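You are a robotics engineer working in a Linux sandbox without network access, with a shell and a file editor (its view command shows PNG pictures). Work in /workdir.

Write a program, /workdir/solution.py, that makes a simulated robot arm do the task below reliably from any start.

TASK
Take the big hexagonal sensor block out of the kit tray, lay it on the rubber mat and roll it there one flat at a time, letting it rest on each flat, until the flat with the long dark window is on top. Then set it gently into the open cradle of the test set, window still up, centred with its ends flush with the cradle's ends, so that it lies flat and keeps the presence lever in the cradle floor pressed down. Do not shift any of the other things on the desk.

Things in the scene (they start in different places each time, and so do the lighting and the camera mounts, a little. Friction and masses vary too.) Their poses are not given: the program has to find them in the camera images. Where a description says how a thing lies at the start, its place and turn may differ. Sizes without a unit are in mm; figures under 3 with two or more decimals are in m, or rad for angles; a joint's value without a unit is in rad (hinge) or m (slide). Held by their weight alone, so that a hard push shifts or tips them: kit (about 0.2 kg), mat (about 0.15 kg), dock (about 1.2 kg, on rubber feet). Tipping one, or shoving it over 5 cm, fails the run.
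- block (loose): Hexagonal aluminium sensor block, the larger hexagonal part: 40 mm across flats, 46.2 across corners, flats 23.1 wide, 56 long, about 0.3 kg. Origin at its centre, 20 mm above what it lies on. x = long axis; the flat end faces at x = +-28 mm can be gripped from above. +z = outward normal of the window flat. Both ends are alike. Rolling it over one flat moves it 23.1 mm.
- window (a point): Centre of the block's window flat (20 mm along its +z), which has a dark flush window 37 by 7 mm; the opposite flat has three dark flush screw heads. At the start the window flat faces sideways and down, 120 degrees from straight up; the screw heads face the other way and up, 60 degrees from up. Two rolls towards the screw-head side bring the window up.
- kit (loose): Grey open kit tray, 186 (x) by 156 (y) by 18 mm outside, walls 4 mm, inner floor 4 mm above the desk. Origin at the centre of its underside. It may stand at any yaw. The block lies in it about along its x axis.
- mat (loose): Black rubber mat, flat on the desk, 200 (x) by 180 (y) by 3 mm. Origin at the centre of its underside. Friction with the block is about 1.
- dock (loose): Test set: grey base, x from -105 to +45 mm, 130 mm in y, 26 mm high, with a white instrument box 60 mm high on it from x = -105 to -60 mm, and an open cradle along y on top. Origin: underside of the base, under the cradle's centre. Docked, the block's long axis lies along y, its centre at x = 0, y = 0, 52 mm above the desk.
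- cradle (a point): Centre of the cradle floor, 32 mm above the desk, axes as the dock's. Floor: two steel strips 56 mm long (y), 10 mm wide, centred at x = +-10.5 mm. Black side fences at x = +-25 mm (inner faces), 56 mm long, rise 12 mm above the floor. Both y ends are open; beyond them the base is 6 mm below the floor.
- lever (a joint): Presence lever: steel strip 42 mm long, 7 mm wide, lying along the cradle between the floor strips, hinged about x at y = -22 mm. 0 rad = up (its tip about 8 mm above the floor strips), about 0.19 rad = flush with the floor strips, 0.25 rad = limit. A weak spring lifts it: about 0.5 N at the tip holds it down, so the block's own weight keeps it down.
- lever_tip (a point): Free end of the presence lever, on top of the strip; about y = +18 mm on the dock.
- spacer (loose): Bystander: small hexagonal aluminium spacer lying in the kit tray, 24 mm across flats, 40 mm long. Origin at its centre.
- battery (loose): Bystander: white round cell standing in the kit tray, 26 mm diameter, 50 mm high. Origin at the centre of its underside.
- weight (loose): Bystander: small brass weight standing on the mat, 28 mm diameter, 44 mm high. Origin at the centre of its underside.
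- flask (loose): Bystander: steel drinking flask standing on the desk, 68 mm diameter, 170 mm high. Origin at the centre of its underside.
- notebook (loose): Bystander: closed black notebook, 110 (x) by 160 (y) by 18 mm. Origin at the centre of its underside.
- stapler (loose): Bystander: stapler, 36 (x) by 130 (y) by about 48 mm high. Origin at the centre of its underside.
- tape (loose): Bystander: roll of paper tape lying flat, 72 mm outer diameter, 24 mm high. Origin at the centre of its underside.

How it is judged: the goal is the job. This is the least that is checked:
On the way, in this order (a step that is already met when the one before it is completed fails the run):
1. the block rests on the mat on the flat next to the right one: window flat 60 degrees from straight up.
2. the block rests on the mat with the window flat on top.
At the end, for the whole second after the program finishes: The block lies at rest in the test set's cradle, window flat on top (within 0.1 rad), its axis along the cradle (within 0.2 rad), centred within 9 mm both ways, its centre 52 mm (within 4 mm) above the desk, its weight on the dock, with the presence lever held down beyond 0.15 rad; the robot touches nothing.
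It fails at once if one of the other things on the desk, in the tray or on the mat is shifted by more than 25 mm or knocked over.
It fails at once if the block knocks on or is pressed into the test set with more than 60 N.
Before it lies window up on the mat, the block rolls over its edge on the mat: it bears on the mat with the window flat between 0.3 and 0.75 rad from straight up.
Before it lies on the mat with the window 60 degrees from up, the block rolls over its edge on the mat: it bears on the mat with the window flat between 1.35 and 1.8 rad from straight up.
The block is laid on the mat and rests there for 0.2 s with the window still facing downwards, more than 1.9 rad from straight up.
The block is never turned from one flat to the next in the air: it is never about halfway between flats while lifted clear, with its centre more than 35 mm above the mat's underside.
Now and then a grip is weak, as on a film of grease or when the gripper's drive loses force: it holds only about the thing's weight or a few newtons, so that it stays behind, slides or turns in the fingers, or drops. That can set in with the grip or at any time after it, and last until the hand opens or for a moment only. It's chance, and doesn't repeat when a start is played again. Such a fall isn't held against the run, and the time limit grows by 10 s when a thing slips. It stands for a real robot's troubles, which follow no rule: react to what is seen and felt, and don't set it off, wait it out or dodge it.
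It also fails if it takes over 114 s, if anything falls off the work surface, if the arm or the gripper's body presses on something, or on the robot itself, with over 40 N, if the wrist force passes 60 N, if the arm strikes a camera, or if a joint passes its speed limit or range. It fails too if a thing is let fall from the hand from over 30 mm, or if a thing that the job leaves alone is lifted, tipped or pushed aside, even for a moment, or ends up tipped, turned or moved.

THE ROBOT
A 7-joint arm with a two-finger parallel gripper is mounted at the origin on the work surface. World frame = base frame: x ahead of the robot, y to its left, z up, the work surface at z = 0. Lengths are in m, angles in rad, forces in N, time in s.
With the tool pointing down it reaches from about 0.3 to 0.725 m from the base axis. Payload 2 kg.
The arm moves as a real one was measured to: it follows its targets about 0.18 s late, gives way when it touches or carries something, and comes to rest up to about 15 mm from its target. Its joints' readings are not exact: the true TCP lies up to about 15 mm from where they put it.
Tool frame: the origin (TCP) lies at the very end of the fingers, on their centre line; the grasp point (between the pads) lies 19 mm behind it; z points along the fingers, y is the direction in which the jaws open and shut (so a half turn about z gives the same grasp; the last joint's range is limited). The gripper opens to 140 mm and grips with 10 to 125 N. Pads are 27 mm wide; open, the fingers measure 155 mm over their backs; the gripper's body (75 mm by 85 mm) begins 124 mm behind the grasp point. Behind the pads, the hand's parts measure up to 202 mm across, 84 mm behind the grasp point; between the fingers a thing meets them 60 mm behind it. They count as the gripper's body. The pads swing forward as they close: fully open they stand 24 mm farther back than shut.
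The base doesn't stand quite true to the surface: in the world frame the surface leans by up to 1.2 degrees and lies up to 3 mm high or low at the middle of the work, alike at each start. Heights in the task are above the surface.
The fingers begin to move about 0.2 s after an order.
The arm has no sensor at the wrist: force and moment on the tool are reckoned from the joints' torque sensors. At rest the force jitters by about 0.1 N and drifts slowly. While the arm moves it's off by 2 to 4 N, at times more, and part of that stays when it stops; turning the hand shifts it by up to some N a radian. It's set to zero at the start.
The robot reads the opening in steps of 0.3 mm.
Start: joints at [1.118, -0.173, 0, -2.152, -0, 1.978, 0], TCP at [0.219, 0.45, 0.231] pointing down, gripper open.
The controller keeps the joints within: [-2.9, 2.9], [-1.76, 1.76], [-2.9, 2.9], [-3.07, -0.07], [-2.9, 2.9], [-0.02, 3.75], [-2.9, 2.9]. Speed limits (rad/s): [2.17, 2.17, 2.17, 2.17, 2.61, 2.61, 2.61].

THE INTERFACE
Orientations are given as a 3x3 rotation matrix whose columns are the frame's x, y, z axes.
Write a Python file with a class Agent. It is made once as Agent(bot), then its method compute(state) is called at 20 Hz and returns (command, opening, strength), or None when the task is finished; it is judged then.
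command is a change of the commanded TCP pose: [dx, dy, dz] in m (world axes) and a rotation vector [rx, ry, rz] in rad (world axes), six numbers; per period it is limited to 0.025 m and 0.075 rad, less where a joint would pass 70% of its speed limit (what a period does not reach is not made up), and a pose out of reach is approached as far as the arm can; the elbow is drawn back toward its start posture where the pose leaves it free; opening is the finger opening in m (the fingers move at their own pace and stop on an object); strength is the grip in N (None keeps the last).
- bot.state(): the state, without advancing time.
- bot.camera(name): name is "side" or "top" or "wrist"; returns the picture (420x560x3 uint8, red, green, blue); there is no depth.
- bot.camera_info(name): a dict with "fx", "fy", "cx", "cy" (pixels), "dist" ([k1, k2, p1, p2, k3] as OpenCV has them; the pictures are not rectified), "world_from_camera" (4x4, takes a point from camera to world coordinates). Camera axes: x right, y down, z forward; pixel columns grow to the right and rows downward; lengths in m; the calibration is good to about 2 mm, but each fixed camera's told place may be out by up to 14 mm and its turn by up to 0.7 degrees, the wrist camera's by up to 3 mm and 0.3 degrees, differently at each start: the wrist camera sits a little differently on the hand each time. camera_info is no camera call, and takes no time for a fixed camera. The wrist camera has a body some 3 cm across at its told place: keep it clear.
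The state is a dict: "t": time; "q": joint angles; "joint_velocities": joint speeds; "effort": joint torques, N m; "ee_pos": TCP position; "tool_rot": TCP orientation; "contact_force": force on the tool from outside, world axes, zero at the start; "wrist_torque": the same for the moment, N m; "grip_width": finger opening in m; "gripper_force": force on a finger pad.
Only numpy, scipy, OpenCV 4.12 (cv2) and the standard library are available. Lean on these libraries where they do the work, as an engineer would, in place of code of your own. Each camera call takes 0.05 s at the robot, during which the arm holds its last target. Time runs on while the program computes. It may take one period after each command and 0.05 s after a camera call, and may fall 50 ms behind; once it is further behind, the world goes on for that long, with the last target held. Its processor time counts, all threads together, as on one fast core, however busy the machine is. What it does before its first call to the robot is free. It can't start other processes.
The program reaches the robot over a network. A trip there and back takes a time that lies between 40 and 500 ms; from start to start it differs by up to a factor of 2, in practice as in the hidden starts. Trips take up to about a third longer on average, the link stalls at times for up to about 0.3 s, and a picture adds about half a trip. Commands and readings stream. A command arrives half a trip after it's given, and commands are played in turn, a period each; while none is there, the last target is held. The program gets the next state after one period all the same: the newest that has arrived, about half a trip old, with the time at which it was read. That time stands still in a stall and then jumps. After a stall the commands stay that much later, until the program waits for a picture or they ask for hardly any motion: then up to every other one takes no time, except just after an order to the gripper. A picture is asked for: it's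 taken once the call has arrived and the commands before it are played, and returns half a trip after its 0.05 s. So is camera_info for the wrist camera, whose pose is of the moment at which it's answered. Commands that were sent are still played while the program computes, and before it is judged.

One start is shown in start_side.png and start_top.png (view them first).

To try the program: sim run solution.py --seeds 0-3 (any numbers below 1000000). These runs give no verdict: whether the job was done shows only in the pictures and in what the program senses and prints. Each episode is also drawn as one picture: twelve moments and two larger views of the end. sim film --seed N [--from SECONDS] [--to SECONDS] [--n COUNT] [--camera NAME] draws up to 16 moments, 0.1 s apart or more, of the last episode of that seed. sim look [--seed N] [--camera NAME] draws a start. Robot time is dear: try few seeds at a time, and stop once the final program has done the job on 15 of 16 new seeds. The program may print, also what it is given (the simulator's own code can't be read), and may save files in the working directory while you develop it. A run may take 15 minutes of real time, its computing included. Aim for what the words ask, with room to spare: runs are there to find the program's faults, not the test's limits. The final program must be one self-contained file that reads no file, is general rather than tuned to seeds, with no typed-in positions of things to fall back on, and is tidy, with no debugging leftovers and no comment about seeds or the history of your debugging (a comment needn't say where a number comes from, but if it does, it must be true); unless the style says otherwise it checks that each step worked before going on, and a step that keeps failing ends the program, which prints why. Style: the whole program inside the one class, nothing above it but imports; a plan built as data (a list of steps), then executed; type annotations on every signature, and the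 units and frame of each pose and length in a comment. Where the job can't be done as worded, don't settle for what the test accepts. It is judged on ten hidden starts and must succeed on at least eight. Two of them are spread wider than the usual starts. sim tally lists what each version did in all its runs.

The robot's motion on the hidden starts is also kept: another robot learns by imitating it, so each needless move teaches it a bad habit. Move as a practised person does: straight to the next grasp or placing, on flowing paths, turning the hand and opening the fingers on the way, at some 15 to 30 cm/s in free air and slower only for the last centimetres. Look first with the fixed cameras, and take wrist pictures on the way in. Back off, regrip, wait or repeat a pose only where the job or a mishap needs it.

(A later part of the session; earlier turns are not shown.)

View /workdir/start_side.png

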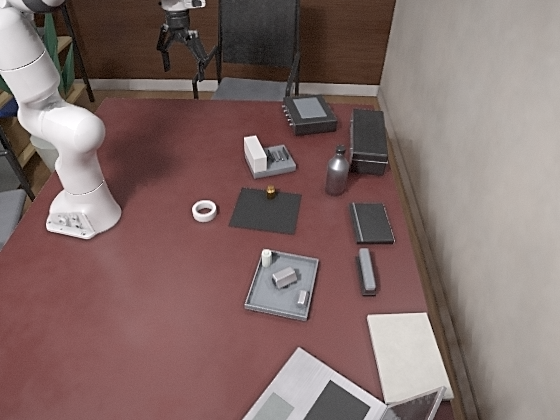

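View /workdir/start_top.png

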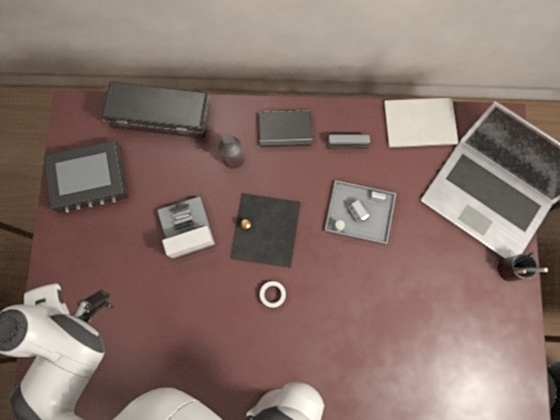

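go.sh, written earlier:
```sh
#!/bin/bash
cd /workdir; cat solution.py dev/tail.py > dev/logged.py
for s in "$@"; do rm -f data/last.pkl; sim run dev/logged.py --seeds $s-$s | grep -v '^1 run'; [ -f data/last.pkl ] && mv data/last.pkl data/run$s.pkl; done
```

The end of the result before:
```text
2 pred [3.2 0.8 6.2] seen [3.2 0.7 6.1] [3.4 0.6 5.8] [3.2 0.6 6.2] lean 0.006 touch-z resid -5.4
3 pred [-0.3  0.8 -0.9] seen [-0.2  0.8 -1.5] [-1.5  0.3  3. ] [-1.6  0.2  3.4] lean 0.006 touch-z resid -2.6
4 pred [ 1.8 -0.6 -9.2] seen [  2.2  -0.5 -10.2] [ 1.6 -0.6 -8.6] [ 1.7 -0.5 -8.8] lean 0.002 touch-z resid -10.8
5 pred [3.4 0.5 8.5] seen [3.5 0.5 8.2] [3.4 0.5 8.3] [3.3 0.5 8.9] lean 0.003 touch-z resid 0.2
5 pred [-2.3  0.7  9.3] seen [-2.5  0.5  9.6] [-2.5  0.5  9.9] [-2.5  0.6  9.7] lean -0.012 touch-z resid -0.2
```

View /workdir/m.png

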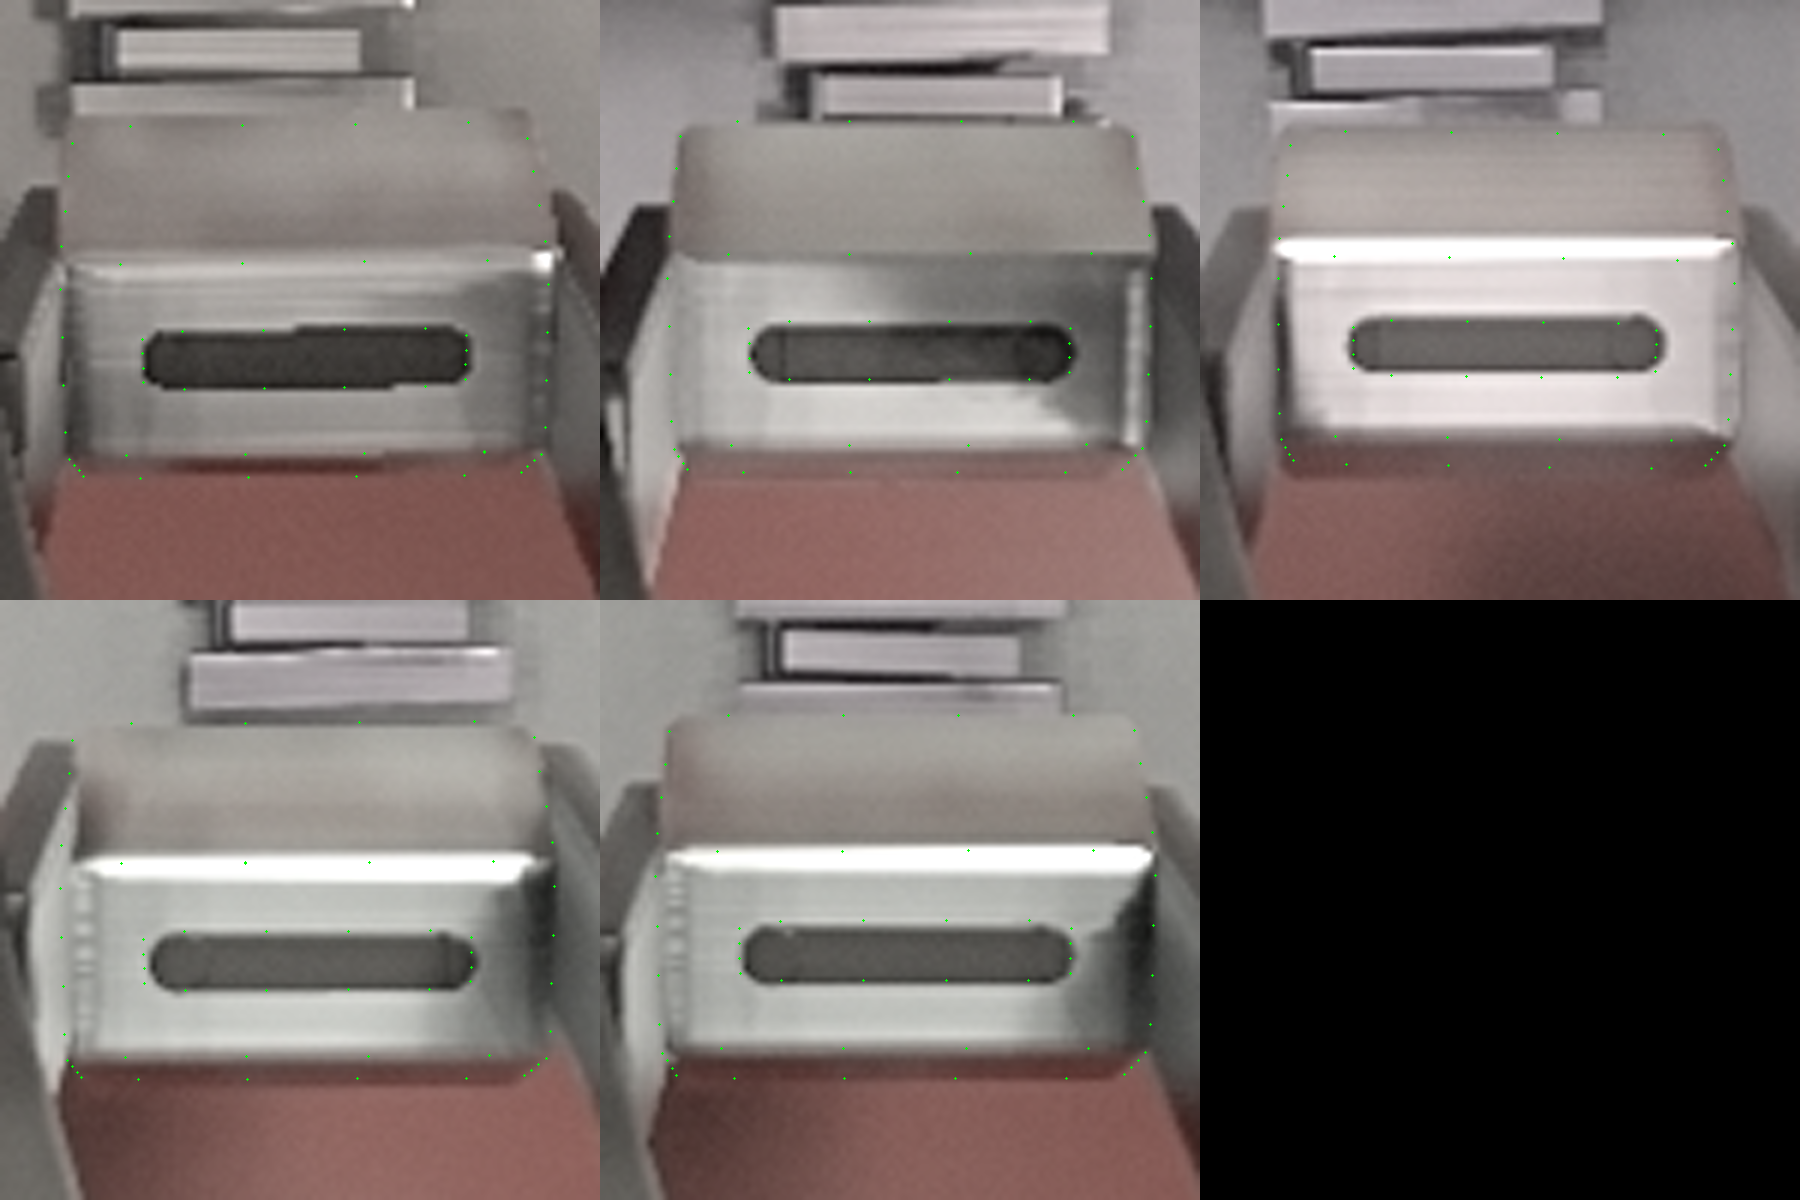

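```bash
cd /workdir; PYTHONPATH=dev python3 - <<'E'
from ed import *
between("        outline = self._rectangle","        inner = np",'''        outline = self._rectangle((0, 0, self.APOTHEM), (self.SIDE / 2, self.LENGTH / 2 - 0.0005))
        dark = {"sign": 1, "faint": 0.09}
        window = [self._line((x * 0.0035, -0.015, self.APOTHEM), (x * 0.0035, 0.015, self.APOTHEM), (x, 0, 0),
                             weight=2.0, **dark) for x in (-1, 1)]
        window += [self._arc((0, y * 0.015, self.APOTHEM), 0.0035, y * np.pi / 2, 1.0, weight=2.0, **dark) for y in (-1, 1)]
        screws = self._flat(3, [self._arc((0, y, self.APOTHEM), 0.003, np.pi / 4, np.pi, weight=2.0, **dark)
                                for y in (-0.018, 0, 0.018)])
''')
between("    def _arc(","    def _flat(",'''    def _arc(self, centre: Sequence[float], radius: float, bearing: float, half_angle: float, **kind: Any) -> Edge:
        """Part of a level circle, `half_angle` either side of `bearing`; `across` points outwards."""
        bearings = bearing + half_angle * ((2 * np.arange(self.SAMPLES) + 1) / self.SAMPLES - 1)
        out = np.c_[np.cos(bearings), np.sin(bearings), 0 * bearings]
        return self._line(centre, centre, (0, 0, 0), **kind)._replace(points=centre + radius * out, across=out)

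''')
rep("self._arc(0.12, 0.033, a, a + np.pi / 2, **kind)","self._arc((0, 0, 0.12), 0.033, a, np.pi / 4, **kind)")
rep("self._arc(0.002, 0.033, a, a + np.pi / 2, faint=0.04) for a in (np.pi / 2, np.pi)","self._arc((0, 0, 0.002), 0.033, a * np.pi, np.pi / 4, faint=0.04) for a in (0.75, 1.25)")
save()
E
cat > dev/t_blk.py <<'E'
from common import *
# re-fit every wrist picture; height residuals against touch, and margin of the flat decision
for s in sys.argv[1:]:
    log,views,matches,events=pickle.load(open(f'data/run{s}.pkl','rb'))
    A=Agent(Fake(log[0]));o=[]
    ms=[];m0=A._match
    def m(*a,**k):
        r=m0(*a,**k);ms.append(r[1]);return r
    A._match=m
    for i,v in enumerate(views):
        if i<2 or v['info']['fx']>350: continue
        V=A._view(v['rgb'],v['info']);A.state=v['st']
        for k,p in v['prior'].items(): setattr(A,k,p.copy())
        A.mount=np.linalg.inv(A._tool())@V.pose
        if v['holding']:
            z0=A.block[2]+A._hand()[2]-[l for l in log if l['t']<v['st']['t']-.01][-1]['hand'][2]
            A._see_held_block(V);h=np.linalg.inv(A._tool()*(1,-1,-1,1))@A._frames(A.block);A._see_dock(V)
            t=[l for l in log if l['t']>v['st']['t'] and l['where']=='lay_in_cradle/let_go']
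            if t: o.append('H z%.1f x%.1f res%+.1f'%(h[2,3]*1e3,h[0,3]*1e3,((A._frames(t[3]['hand'])@h)[2,3]-A._seat()[2])*1e3))
        else:
            if i==2: A._see_tray(V)
            ok=A._see_block(V,.024,.3);b=A.block
            sc=[A._score(V,'block',b[None]+(0,0,0,0,k*A.FLAT),.0009)[0] for k in range(6)]
            o.append('%d dz%+.1f s%.2f m%.2f'%(A._turns(b),(b[2]-A._floor(b)-.02)*1e3,sc[0],sc[0]-max(sc[1:])))
    print(s,' | '.join(o))
E
python3 dev/t_blk.py 2 3 4 5;python3 dev/t_blk.py 2 3 4 5
```

```text
2 2 dz-2.0 s0.21 m0.11 | 2 dz+2.0 s0.21 m0.06 | 1 dz+3.7 s0.29 m0.11 | 0 dz+3.8 s0.32 m0.14 | H z7.4 x2.8 res-4.3 | 0 dz+0.7 s0.28 m0.13
3 2 dz+0.3 s0.23 m0.09 | 2 dz+0.8 s0.21 m0.07 | 1 dz-0.9 s0.27 m0.11 | 0 dz+0.3 s0.29 m0.13 | H z5.8 x-2.2 res-0.1 | 0 dz+2.7 s0.31 m0.12
4 2 dz-4.7 s0.21 m0.08 | 2 dz+2.5 s0.20 m0.05 | 1 dz+1.0 s0.29 m0.10 | 0 dz+2.3 s0.30 m0.13 | H z-2.8 x1.0 res-4.7 | 0 dz+2.5 s0.26 m0.12
5 -2 dz-0.8 s0.20 m0.07 | -2 dz-1.2 s0.15 m0.03 | -1 dz+0.6 s0.30 m0.13 | 0 dz+2.7 s0.30 m0.13 | H z11.4 x2.4 res+3.4 | 0 dz+1.9 s0.29 m0.12 | H z11.5 x-3.0 res+1.2 | 0 dz+3.7 s0.29 m0.12
2 2 dz-2.0 s0.21 m0.11 | 2 dz+2.0 s0.21 m0.06 | 1 dz+3.7 s0.29 m0.11 | 0 dz+3.8 s0.32 m0.14 | H z7.4 x2.8 res-4.3 | 0 dz+0.7 s0.28 m0.13
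3 2 dz+0.3 s0.23 m0.09 | 2 dz+0.8 s0.21 m0.07 | 1 dz-0.9 s0.27 m0.11 | 0 dz+0.3 s0.29 m0.13 | H z5.8 x-2.2 res-0.1 | 0 dz+2.7 s0.31 m0.12
4 2 dz-4.7 s0.21 m0.08 | 2 dz+2.5 s0.20 m0.05 | 1 dz+1.0 s0.29 m0.10 | 0 dz+2.3 s0.30 m0.13 | H z-2.8 x1.0 res-4.7 | 0 dz+2.5 s0.26 m0.12
5 -2 dz-0.8 s0.20 m0.07 | -2 dz-1.2 s0.15 m0.03 | -1 dz+0.6 s0.30 m0.13 | 0 dz+2.7 s0.30 m0.13 | H z11.4 x2.4 res+3.4 | 0 dz+1.9 s0.29 m0.12 | H z11.5 x-3.0 res+1.2 | 0 dz+3.7 s0.29 m0.12
```

```bash
cd /workdir; PYTHONPATH=dev python3 - <<'E'
from ed import *
rep("PRESS = 4.0 ","PRESS = 6.0 ")
between("        way = np.sign(self._roll_goal","        yield from self._await(pace=0.06)",'''        way = np.sign(self._roll_goal(flats) - self._turns(self.block))
        unloaded = np.median(self.felt)
        yield from self._grip(-way * self.FLAT / 2)
        edge = self._shifted(self._level(self.block, self.block[2]), (way * self.SIDE / 2, 0, -self.APOTHEM))
        self.lift = -self.PRESS
        arc = self._turned(self.target, edge, np.linspace(0, way * self.FLAT, 30))
        for period, command in enumerate(self._follow(arc, speed=0.19)):
            yield command
            if period >= len(self.trail):  # by now the press is felt
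                excess = self.state["contact_force"][2] - unloaded - self.PRESS
                self.lift = np.clip(self.lift + 0.06 * excess, -3 * self.PRESS, 0)
''')
rep("        self.holding = False\n","        self.holding = False\n        self.felt = deque([0.0], maxlen=8)  # the last readings of the upward force on the tool, N\n")
rep("        self._learn_trim()\n","        self._learn_trim()\n        self.felt.append(self.state[\"contact_force\"][2])\n")
rep("np.clip(to_eye @ model.normal.T / 0.35, 0, 1)","np.clip((to_eye @ model.normal.T - 0.1) / 0.45, 0, 1)")
rep("step * model.sign) - 0.15","step * model.sign) - model.doubt")
rep("        faint: Any  ","        doubt: Any           # what it costs if it should show and does not\n        faint: Any  ")
rep("faint: float = 0.15)","doubt: float = 0.15, faint: float = 0.15)");rep("weight, faint)","weight, doubt, faint)")
rep('dark = {"sign": 1, "faint": 0.09}','dark = {"sign": 1, "doubt": 0.28, "faint": 0.09}')
rep('''        self.dock, _ = self._match(view, "dock", self.dock[None], (0.002, 0.002, 0.002, 0.005, 0), (0.003, 0.001))
''','')
rep('''        view = yield from self._wrist_view()
        self._see_block(view, 0.021, 0.3)
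''','''        self._see_block((yield from self._wrist_view()), 0.021, 0.3)
''')
rep("seat, (0.005, 0.006))","seat, (0.006, 0.006))")
rep("self.seen = score > 0.1","self.seen = score > 0.08")
save()
E
python3 dev/t_blk.py 2 3 4 5
cat >> dev/sum.py <<'E'
for s in sys.argv[1:]:
    log=pickle.load(open(f'data/run{s}.pkl','rb'))[0]
    w=[l for i,l in enumerate(log[3:-3],3) if l['opening']<.05 and log[i-3]['grip_width']<.058 and l['gripper_force']<35]
    if w: print(s,'weak',[(round(l['t'],2),l['where'],round(l['gripper_force'],1),round(l['grip_width']*1e3,1)) for l in w[:2]+w[-1:]],len(w))
E
python3 dev/sum.py 2 3 4 5 | grep weak;  dev/go.sh 5 6 7 8 9 | grep -v done:; python3 dev/sum.py 5 6 7 8 9; python3 dev/t_blk.py 5 6 7 8 9
```

View /workdir/m.png

```text
2 2 dz-2.6 s0.18 m0.11 | 2 dz+7.1 s0.16 m0.05 | 1 dz+2.6 s0.25 m0.10 | 0 dz+4.7 s0.28 m0.14 | H z9.0 x2.3 res-2.7 | 0 dz+0.8 s0.24 m0.12
3 2 dz-2.2 s0.20 m0.10 | 2 dz+1.0 s0.16 m0.04 | 1 dz+0.1 s0.24 m0.10 | 0 dz+0.6 s0.25 m0.12 | H z5.6 x-2.1 res-0.3 | 0 dz+1.7 s0.26 m0.12
4 2 dz-3.4 s0.18 m0.09 | 2 dz+2.1 s0.16 m0.04 | 1 dz+1.0 s0.25 m0.09 | 0 dz+2.4 s0.26 m0.13 | H z-2.8 x3.7 res-4.6 | 0 dz-1.9 s0.23 m0.11
5 -2 dz+1.6 s0.15 m0.04 | -2 dz-1.5 s0.11 m0.01 | -1 dz+1.6 s0.26 m0.13 | 0 dz+2.2 s0.26 m0.12 | H z14.5 x1.1 res+6.4 | 0 dz+1.2 s0.25 m0.11 | H z12.1 x-3.2 res+1.8 | 0 dz+2.3 s0.25 m0.12
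2 weak [(12.58, 'roll/follow', 16.8, 55.4), (12.62, 'roll/follow', 13.1, 55.6), (13.28, 'roll/follow', 10.2, 55.6)] 15
3 weak [(26.38, 'lay_in_cradle/follow', 20.2, 55.4), (26.43, 'lay_in_cradle/follow', 15.4, 55.4), (26.67, 'lay_in_cradle/follow', 13.9, 55.4)] 7
4 weak [(26.26, 'lay_in_cradle/follow', 34.9, 54.9), (26.31, 'lay_in_cradle/follow', 23.2, 55.1), (26.31, 'lay_in_cradle/follow', 23.2, 55.1)] 2
seed 5: ran (36.46 s, 0.28 s of it while the program computed)
  peaks (forces smoothed over 0.04 s; joint_speed as a share of its limit): {'wrist_N': 11.24, 'joint_speed': 0.6}
  printed:
        END rel [ 4.6 -1.8  2.4] yaw -0.004
seed 5 drawn, picture: /workdir/pics/film_32_5.png
seed 6: ran (35.65 s, 0.19 s of it while the program computed)
  peaks (forces smoothed over 0.04 s; joint_speed as a share of its limit): {'wrist_N': 7.81, 'joint_speed': 0.43}
  printed:
        END rel [-0.4 -2.3  0.9] yaw 0.027
seed 6 drawn, picture: /workdir/pics/film_33_6.png
seed 7: ran (34.07 s, 0.15 s of it while the program computed)
  peaks (forces smoothed over 0.04 s; joint_speed as a share of its limit): {'wrist_N': 11.56, 'joint_speed': 0.45}
  printed:
        END rel [-0.5 -1.   0.7] yaw 0.009
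seed 7 drawn, picture: /workdir/pics/film_34_7.png
seed 8: ran (33.65 s, 0.33 s of it while the program computed)
  peaks (forces smoothed over 0.04 s; joint_speed as a share of its limit): {'wrist_N': 15.69, 'joint_speed': 0.57}
  printed:
        END rel [-3.5 -0.8  2.9] yaw -0.003
seed 8 drawn, picture: /workdir/pics/film_35_8.png
seed 9: ran (41.28 s, 0.16 s of it while the program computed)
  peaks (forces smoothed over 0.04 s; joint_speed as a share of its limit): {'wrist_N': 12.3, 'joint_speed': 0.5}
  printed:
     27.3 s  mishap: the block slipped out of the fingers
        END rel [ 1.6 -1.8  3.5] yaw 0.014
seed 9 drawn, picture: /workdir/pics/film_36_9.png
5 T 33.9 mat moved [-0.1  0.   7.1] roll Fz [] scores t0.38 b0.15 b0.12 b0.27 b0.26 b0.19 b0.21 d0.44 c0.56 b0.25
   awaits [('grip/await', 0.2), ('roll/await', 0.5), ('roll/await', 0.35), ('grip/await', 0.15), ('lay_in_cradle/await', 0.2)]
6 T 33.1 mat moved [ 0.4 -0.5  1.2] roll Fz [] scores t0.36 b0.19 b0.18 b0.25 b0.26 b0.19 b0.19 d0.51 c0.64 b0.24
   awaits [('grip/await', 0.25), ('roll/await', 0.4), ('roll/await', 0.5), ('grip/await', 0.15), ('lay_in_cradle/await', 0.35)]
7 T 31.8 mat moved [ -1.    0.2 -15.2] roll Fz [] scores t0.38 b0.14 b0.14 b0.26 b0.28 b0.18 b0.18 d0.45 c0.25 b0.25
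   awaits [('grip/await', 0.2), ('roll/await', 0.3), ('roll/await', 0.3), ('lay_in_cradle/await', 0.2)]
8 T 31.4 mat moved [ 0.2 -0.7  4.6] roll Fz [] scores t0.35 b0.18 b0.17 b0.25 b0.28 b0.17 b0.17 d0.46 c0.41 b0.25
   awaits [('grip/await', 0.15), ('roll/await', 0.4), ('roll/await', 0.25), ('lay_in_cradle/await', 0.25)]
9 T 38.5 mat moved [ 0.6 -0.  10.3] roll Fz [] scores t0.37 b0.19 b0.14 b0.22 b0.25 b0.25 b0.18 b0.18 d0.44 c0.44 b0.24
   awaits [('grip/await', 0.25), ('roll/await', 0.35), ('roll/await', 0.45), ('grip/await', 0.25), ('lay_in_cradle/await', 0.25)]
9 weak [(26.62, 'lay_in_cradle/follow', 12.3, 55.6), (26.68, 'lay_in_cradle/follow', 9.4, 55.6), (27.22, 'lay_in_cradle/follow', 6.5, 55.4)] 13
5 -2 dz+0.5 s0.15 m0.05 | -2 dz-1.1 s0.12 m0.02 | -1 dz+0.6 s0.27 m0.13 | 0 dz+0.5 s0.26 m0.13 | H z9.3 x2.9 res+2.2 | 0 dz+3.1 s0.25 m0.12
6 2 dz-4.3 s0.19 m0.10 | 2 dz+0.3 s0.18 m0.04 | 1 dz-0.9 s0.25 m0.10 | 0 dz+1.4 s0.26 m0.12 | H z2.4 x2.8 res-3.9 | 0 dz+0.6 s0.24 m0.13
7 -2 dz-0.2 s0.15 m0.05 | -2 dz-1.5 s0.14 m0.02 | -1 dz-3.7 s0.26 m0.11 | 0 dz-1.8 s0.28 m0.12 | H z-0.4 x2.0 res-7.9 | 0 dz+0.8 s0.25 m0.11
8 2 dz-4.9 s0.18 m0.09 | 2 dz+4.3 s0.18 m0.05 | 1 dz+3.3 s0.25 m0.10 | 0 dz+2.8 s0.28 m0.12 | H z5.7 x-4.2 res-1.0 | 0 dz+3.6 s0.25 m0.12
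9 2 dz+2.4 s0.19 m0.10 | 2 dz+0.7 s0.14 m0.04 | 1 dz+0.1 s0.22 m0.09 | 0 dz-1.6 s0.25 m0.13 | 0 dz+0.5 s0.25 m0.12 | H z4.5 x2.1 res-0.1 | 0 dz+3.4 s0.24 m0.12
```

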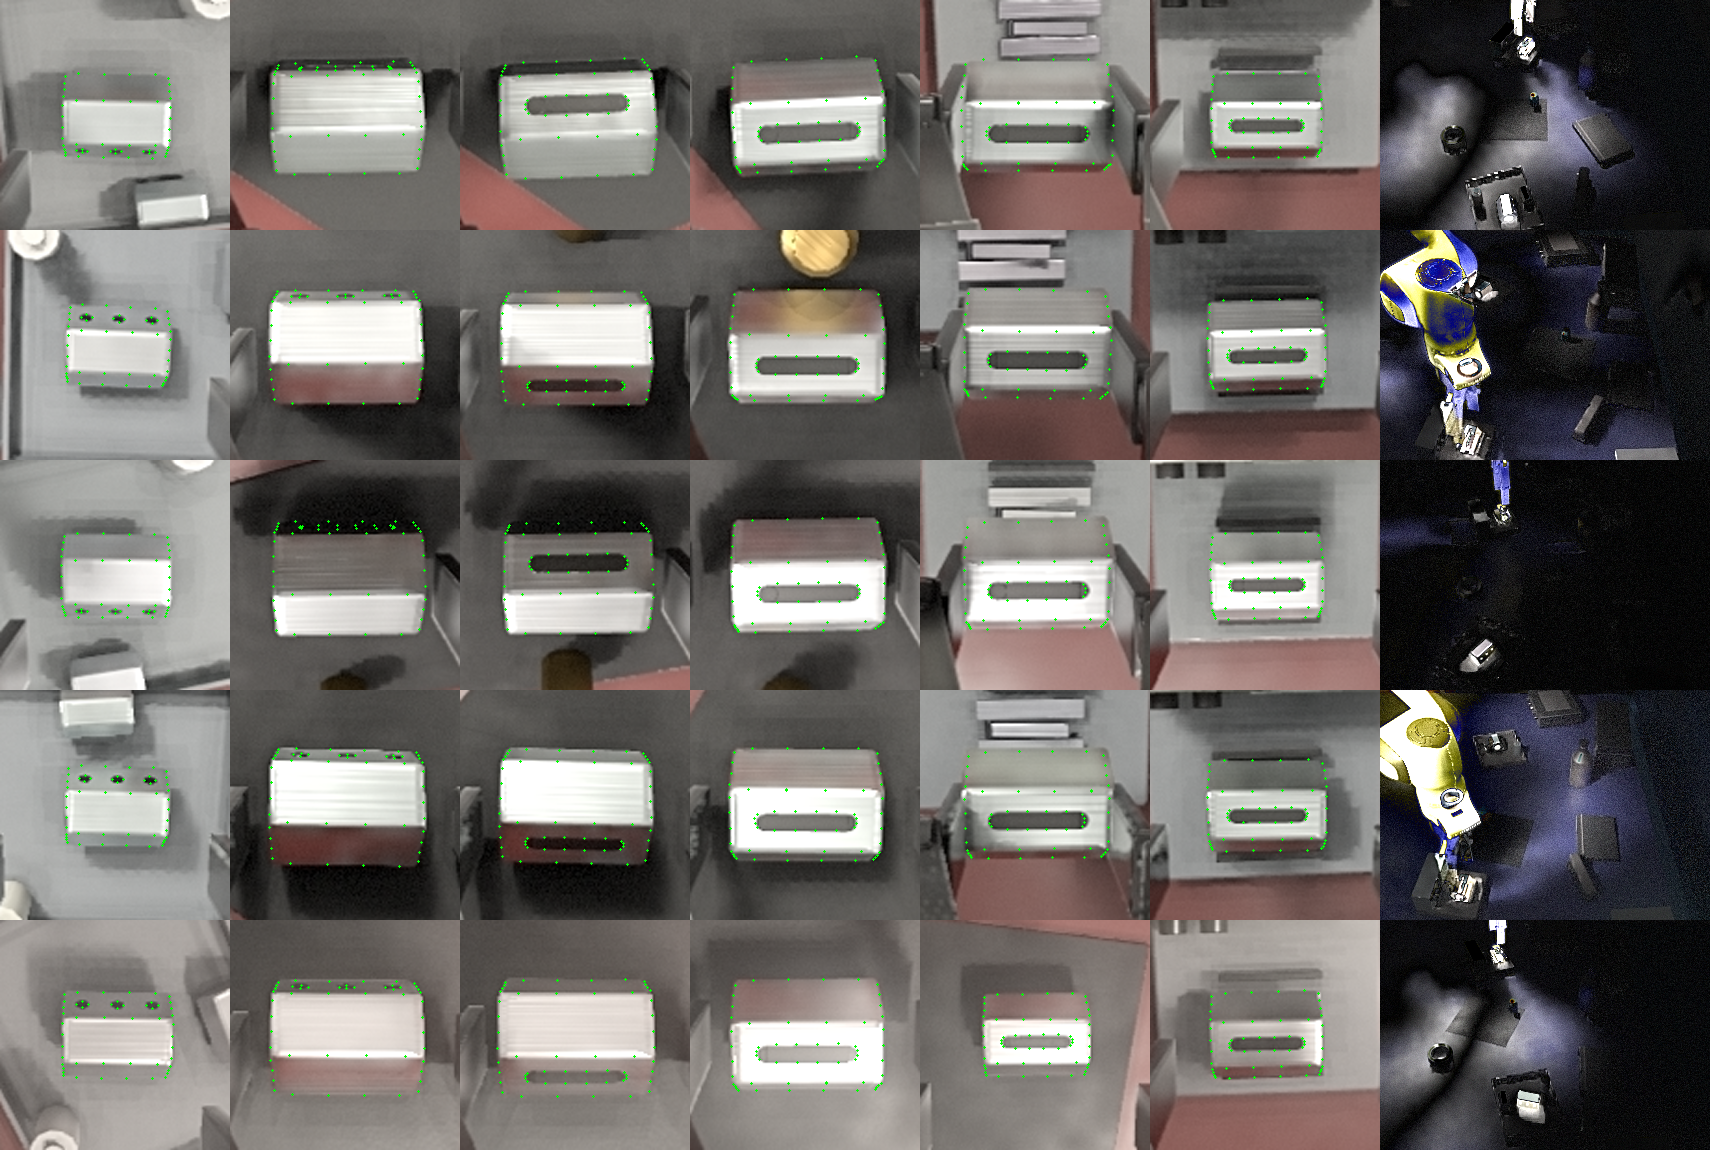

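```bash
cd /workdir; PYTHONPATH=dev python3 - <<'E'
from ed import *
rep("from typing import Any, Iterator","from typing import Any, Callable, Iterator")
rep("    Motion = Iterator[np.ndarray]  # one TCP command per period\n","    Motion = Iterator[np.ndarray]  # one TCP command per period\n    Prior = Callable[[np.ndarray], Any]  # poses to what their unlikeliness takes off a match's score\n")
rep('''               gaps: tuple[float, float]) -> tuple[np.ndarray, float]:
        """Best pose and''','''               gaps: tuple[float, float], prior: Prior = lambda poses: 0.0) -> tuple[np.ndarray, float]:
        """Best pose and''')
rep("scores = self._score(view, name, poses, gaps[0])\n","scores = self._score(view, name, poses, gaps[0]) - prior(poses)\n")
rep("gap).reshape(len(poses), count)\n","gap).reshape(len(poses), count) - prior(tried)\n")
between("    def _match_block(","    # ---------------------------------------------------------------- models",'''    def _match_block(self, view: View, poses: np.ndarray, spread: Sequence[float], gaps: tuple[float, float],
                     prior: Prior) -> tuple[np.ndarray, float]:
        """Finds the block's shape first, then lets its window and screws tell which flat is up."""
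        poses = poses[np.argsort(-self._score(view, "block shape", poses, gaps[0]))[:200]]
        turned = np.concatenate([poses + (0, 0, 0, 0, turns * self.FLAT) for turns in range(-3, 3)])
        return self._match(view, "block", turned, spread, gaps, prior)

''')
rep("(0.0035, 0.0028), (-2, 2))","(0.0035, 0.0028),\n                                          lambda poses: ~np.isclose(np.abs(poses[..., 4]), 2 * self.FLAT))")
between("        block, score = self._match_block(view, grid, (0.002, 0.002, 0.0015","        self.seen = score",'''
        def prior(poses: np.ndarray) -> np.ndarray:
            rolled = np.cos(poses[..., 4] * np.sign(np.cos(poses[..., 3] - self.block[3])) - self.block[4]) < 0.8
            return 0.015 * rolled + KZ * (poses[..., 2] - self._floor(poses) - self.APOTHEM) ** 2

        block, score = self._match_block(view, grid, (0.002, 0.002, 0.0015, 0.04, 0), (0.75 * step, 0.0009), prior)
''')
between("        gaps = (0.0022, 0.0007)","        if score < 0.1:\n            raise self.Mishap(\"the block is not seen",'''        gaps = (0.0022, 0.0007)
        grid = self._grid(self.block * (1, 1, 1, 1, 0), (0.012, 0.009, 0.018, 0, 0.4), (0.003, 0.003, 0.006, 1, 0.2))

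        def prior(poses: np.ndarray) -> np.ndarray:
            off = np.abs(poses - self.block)
            return KH * off[..., 2] + np.minimum(0.3 * off[..., 4], 0.04)

        block, score = self._match_block(view, grid, (0.002, 0.002, 0.003, 0, 0.05), gaps, prior)
        if WIN: block, _ = self._match(view, "window", block[None], (0.001, 0.001, 0.004, 0, 0), (0.0012, 0.0007), prior)
''')
rep('''            "mat": self._rect''','''            "window": window,
            "mat": self._rect''')
rep("\n\nclass Agent:","\nimport os;KZ,KH,WIN=eval(os.environ.get('P','500,1,1'))\n\nclass Agent:")
save()
E
sed -i "s/if l\['where'\] in('roll\/follow','roll\/await')/if l['where'] in('roll','roll\/follow','roll\/await')/" dev/sum.py
python3 dev/sum.py 5 6 7 8 9 | grep Fz
for P in 500,0,0 500,0,1 1000,1.5,0 300,3,1; do echo $P; P=$P python3 dev/t_blk.py 2 3 4 5 6 7 8 9; done
```

```text
5 T 33.9 mat moved [-0.1  0.   7.1] roll Fz [(-0.1, 1.6), (-1.4, 2.4)] scores t0.38 b0.15 b0.12 b0.27 b0.26 b0.19 b0.21 d0.44 c0.56 b0.25
6 T 33.1 mat moved [ 0.4 -0.5  1.2] roll Fz [(2.5, 4.4), (0.7, 2.4)] scores t0.36 b0.19 b0.18 b0.25 b0.26 b0.19 b0.19 d0.51 c0.64 b0.24
7 T 31.8 mat moved [ -1.    0.2 -15.2] roll Fz [(2.7, 4.3), (1.1, 3.9)] scores t0.38 b0.14 b0.14 b0.26 b0.28 b0.18 b0.18 d0.45 c0.25 b0.25
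8 T 31.4 mat moved [ 0.2 -0.7  4.6] roll Fz [(8.2, 10.6), (7.4, 10.2)] scores t0.35 b0.18 b0.17 b0.25 b0.28 b0.17 b0.17 d0.46 c0.41 b0.25
9 T 38.5 mat moved [ 0.6 -0.  10.3] roll Fz [(4.4, 5.9), (4.3, 6.6)] scores t0.37 b0.19 b0.14 b0.22 b0.25 b0.25 b0.18 b0.18 d0.44 c0.44 b0.24
500,0,0
2 2 dz-1.2 s0.18 m0.11 | 2 dz+1.3 s0.15 m0.04 | 1 dz+2.1 s0.25 m0.10 | 0 dz+3.1 s0.28 m0.13 | H z6.6 x3.1 res-5.0 | 0 dz-0.6 s0.24 m0.12
3 2 dz-0.5 s0.20 m0.10 | 2 dz+0.6 s0.16 m0.04 | 1 dz+0.2 s0.24 m0.10 | 0 dz+0.3 s0.25 m0.12 | H z4.8 x-2.0 res-1.2 | 0 dz+1.0 s0.26 m0.12
4 2 dz-0.4 s0.17 m0.09 | 2 dz+1.0 s0.15 m0.04 | 1 dz+1.3 s0.25 m0.09 | 0 dz+1.2 s0.26 m0.12 | H z-7.7 x1.5 res-9.7 | 0 dz-0.4 s0.23 m0.11
5 -2 dz+0.1 s0.15 m0.04 | -2 dz-1.0 s0.13 m0.02 | -1 dz+1.0 s0.27 m0.13 | 0 dz+0.5 s0.26 m0.13 | H z10.0 x3.1 res+2.8 | 0 dz+1.7 s0.25 m0.12
6 2 dz-1.1 s0.19 m0.10 | 2 dz+0.1 s0.18 m0.04 | 1 dz-0.1 s0.25 m0.10 | 0 dz+1.5 s0.26 m0.13 | H z2.3 x2.8 res-3.5 | 0 dz+0.2 s0.24 m0.12
7 -2 dz-0.1 s0.15 m0.05 | -2 dz-1.0 s0.14 m0.02 | -1 dz-1.6 s0.26 m0.12 | 0 dz-0.7 s0.28 m0.12 | H z-1.5 x2.4 res-9.0 | 0 dz+0.5 s0.25 m0.11
8 2 dz-0.9 s0.18 m0.09 | 2 dz+2.9 s0.18 m0.04 | 1 dz+2.4 s0.25 m0.10 | 0 dz+1.3 s0.28 m0.12 | H z5.3 x-4.1 res-1.7 | 0 dz+1.2 s0.25 m0.12
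9 2 dz+1.2 s0.19 m0.11 | 2 dz-0.2 s0.13 m0.04 | 1 dz+0.4 s0.22 m0.09 | 0 dz-0.4 s0.25 m0.13 | 0 dz+0.4 s0.25 m0.12 | H z4.3 x2.2 res-0.6 | 0 dz+1.6 s0.24 m0.12
500,0,1
2 2 dz-1.2 s0.18 m0.11 | 2 dz+1.3 s0.15 m0.04 | 1 dz+2.1 s0.25 m0.10 | 0 dz+3.1 s0.28 m0.13 | H z11.7 x1.2 res+0.1 | 0 dz+0.1 s0.24 m0.12
3 2 dz-0.5 s0.20 m0.10 | 2 dz+0.6 s0.16 m0.04 | 1 dz+0.2 s0.24 m0.10 | 0 dz+0.3 s0.25 m0.12 | H z7.5 x-2.4 res+2.1 | 0 dz+1.5 s0.26 m0.12
4 2 dz-0.4 s0.17 m0.09 | 2 dz+1.0 s0.15 m0.04 | 1 dz+1.3 s0.25 m0.09 | 0 dz+1.2 s0.26 m0.12 | H z2.8 x-2.4 res+1.2 | 0 dz-0.7 s0.23 m0.11
5 -2 dz+0.1 s0.15 m0.04 | -2 dz-1.0 s0.13 m0.02 | -1 dz+1.0 s0.27 m0.13 | 0 dz+0.5 s0.26 m0.13 | H z8.4 x4.2 res+1.6 | 0 dz+1.3 s0.25 m0.12
6 2 dz-1.1 s0.19 m0.10 | 2 dz+0.1 s0.18 m0.04 | 1 dz-0.1 s0.25 m0.10 | 0 dz+1.5 s0.26 m0.13 | H z7.5 x0.8 res+1.8 | 0 dz+0.2 s0.24 m0.13
7 -2 dz-0.1 s0.15 m0.05 | -2 dz-1.0 s0.14 m0.02 | -1 dz-1.6 s0.26 m0.12 | 0 dz-0.7 s0.28 m0.12 | H z9.6 x-1.5 res+2.2 | 0 dz+0.6 s0.25 m0.11
8 2 dz-0.9 s0.18 m0.09 | 2 dz+2.9 s0.18 m0.04 | 1 dz+2.4 s0.25 m0.10 | 0 dz+1.3 s0.28 m0.12 | H z6.1 x-3.7 res-0.9 | 0 dz+1.2 s0.25 m0.12
9 2 dz+1.2 s0.19 m0.11 | 2 dz-0.2 s0.13 m0.04 | 1 dz+0.4 s0.22 m0.09 | 0 dz-0.4 s0.25 m0.13 | 0 dz+0.4 s0.25 m0.12 | H z6.9 x1.3 res+1.8 | 0 dz+1.0 s0.24 m0.12
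1000,1.5,0
2 2 dz-0.8 s0.18 m0.11 | 2 dz+0.9 s0.15 m0.04 | 1 dz+1.6 s0.25 m0.10 | 0 dz+2.1 s0.28 m0.13 | H z10.0 x1.5 res-1.7 | 0 dz-0.2 s0.24 m0.12
3 2 dz-0.4 s0.20 m0.10 | 2 dz+0.6 s0.16 m0.04 | 1 dz-0.2 s0.24 m0.10 | 0 dz+0.3 s0.25 m0.12 | H z6.3 x-2.2 res+0.3 | 0 dz+0.7 s0.26 m0.12
4 2 dz-0.5 s0.17 m0.09 | 2 dz+0.8 s0.15 m0.04 | 1 dz+0.6 s0.25 m0.09 | 0 dz+0.8 s0.26 m0.12 | H z3.5 x-3.4 res+1.4 | 0 dz+0.6 s0.23 m0.10
5 -2 dz+0.3 s0.15 m0.05 | -2 dz-0.8 s0.12 m0.02 | -1 dz+0.6 s0.27 m0.13 | 0 dz+0.4 s0.26 m0.13 | H z9.0 x3.2 res+1.9 | 0 dz+1.0 s0.25 m0.12
6 2 dz-1.0 s0.19 m0.10 | 2 dz+0.1 s0.18 m0.04 | 1 dz-0.3 s0.25 m0.10 | 0 dz+0.9 s0.26 m0.12 | H z2.8 x2.7 res-3.0 | 0 dz+0.4 s0.24 m0.13
7 -2 dz-0.1 s0.15 m0.05 | -2 dz-1.0 s0.14 m0.02 | -1 dz-1.2 s0.26 m0.12 | 0 dz-0.5 s0.28 m0.13 | H z1.5 x1.6 res-6.0 | 0 dz+0.5 s0.25 m0.11
8 2 dz-0.6 s0.18 m0.09 | 2 dz+1.7 s0.17 m0.03 | 1 dz+1.4 s0.24 m0.10 | 0 dz+1.2 s0.28 m0.12 | H z5.8 x-4.3 res-1.3 | 0 dz+0.7 s0.25 m0.12
9 2 dz+0.8 s0.19 m0.11 | 2 dz+0.3 s0.14 m0.04 | 1 dz-0.1 s0.22 m0.09 | 0 dz-0.2 s0.25 m0.13 | 0 dz+0.2 s0.25 m0.12 | H z5.4 x1.9 res+0.5 | 0 dz+0.9 s0.24 m0.12
300,3,1
2 2 dz-1.1 s0.18 m0.11 | 2 dz+2.0 s0.15 m0.04 | 1 dz+2.4 s0.25 m0.10 | 0 dz+3.3 s0.28 m0.14 | H z10.2 x1.6 res-1.5 | 0 dz-0.1 s0.24 m0.12
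3 2 dz-0.8 s0.20 m0.10 | 2 dz+1.0 s0.16 m0.04 | 1 dz+0.1 s0.24 m0.10 | 0 dz+0.3 s0.25 m0.12 | H z6.4 x-1.9 res+1.0 | 0 dz+1.6 s0.26 m0.12
4 2 dz-0.9 s0.17 m0.09 | 2 dz+1.7 s0.15 m0.04 | 1 dz+1.1 s0.25 m0.09 | 0 dz+1.4 s0.26 m0.12 | H z5.4 x-3.5 res+3.8 | 0 dz-0.7 s0.23 m0.11
5 -2 dz+0.4 s0.15 m0.05 | -2 dz-0.8 s0.12 m0.02 | -1 dz+1.0 s0.27 m0.13 | 0 dz+0.3 s0.26 m0.13 | H z8.2 x4.1 res+1.3 | 0 dz+1.9 s0.25 m0.12
6 2 dz-1.9 s0.19 m0.10 | 2 dz+0.0 s0.18 m0.04 | 1 dz-0.4 s0.25 m0.10 | 0 dz+1.7 s0.26 m0.13 | H z8.2 x1.0 res+2.5 | 0 dz-0.2 s0.24 m0.13
7 -2 dz-0.4 s0.15 m0.05 | -2 dz-1.1 s0.14 m0.02 | -1 dz-1.7 s0.26 m0.12 | 0 dz-1.4 s0.28 m0.12 | H z8.9 x-1.3 res+1.6 | 0 dz+1.2 s0.25 m0.12
8 2 dz-1.1 s0.18 m0.09 | 2 dz+3.1 s0.18 m0.05 | 1 dz+3.3 s0.25 m0.10 | 0 dz+1.7 s0.28 m0.12 | H z7.8 x-4.2 res+0.8 | 0 dz+1.5 s0.25 m0.12
9 2 dz+1.0 s0.19 m0.10 | 2 dz+0.2 s0.14 m0.04 | 1 dz-0.0 s0.22 m0.09 | 0 dz-0.5 s0.25 m0.13 | 0 dz+0.3 s0.25 m0.12 | H z7.3 x1.2 res+2.2 | 0 dz+1.9 s0.24 m0.12
```

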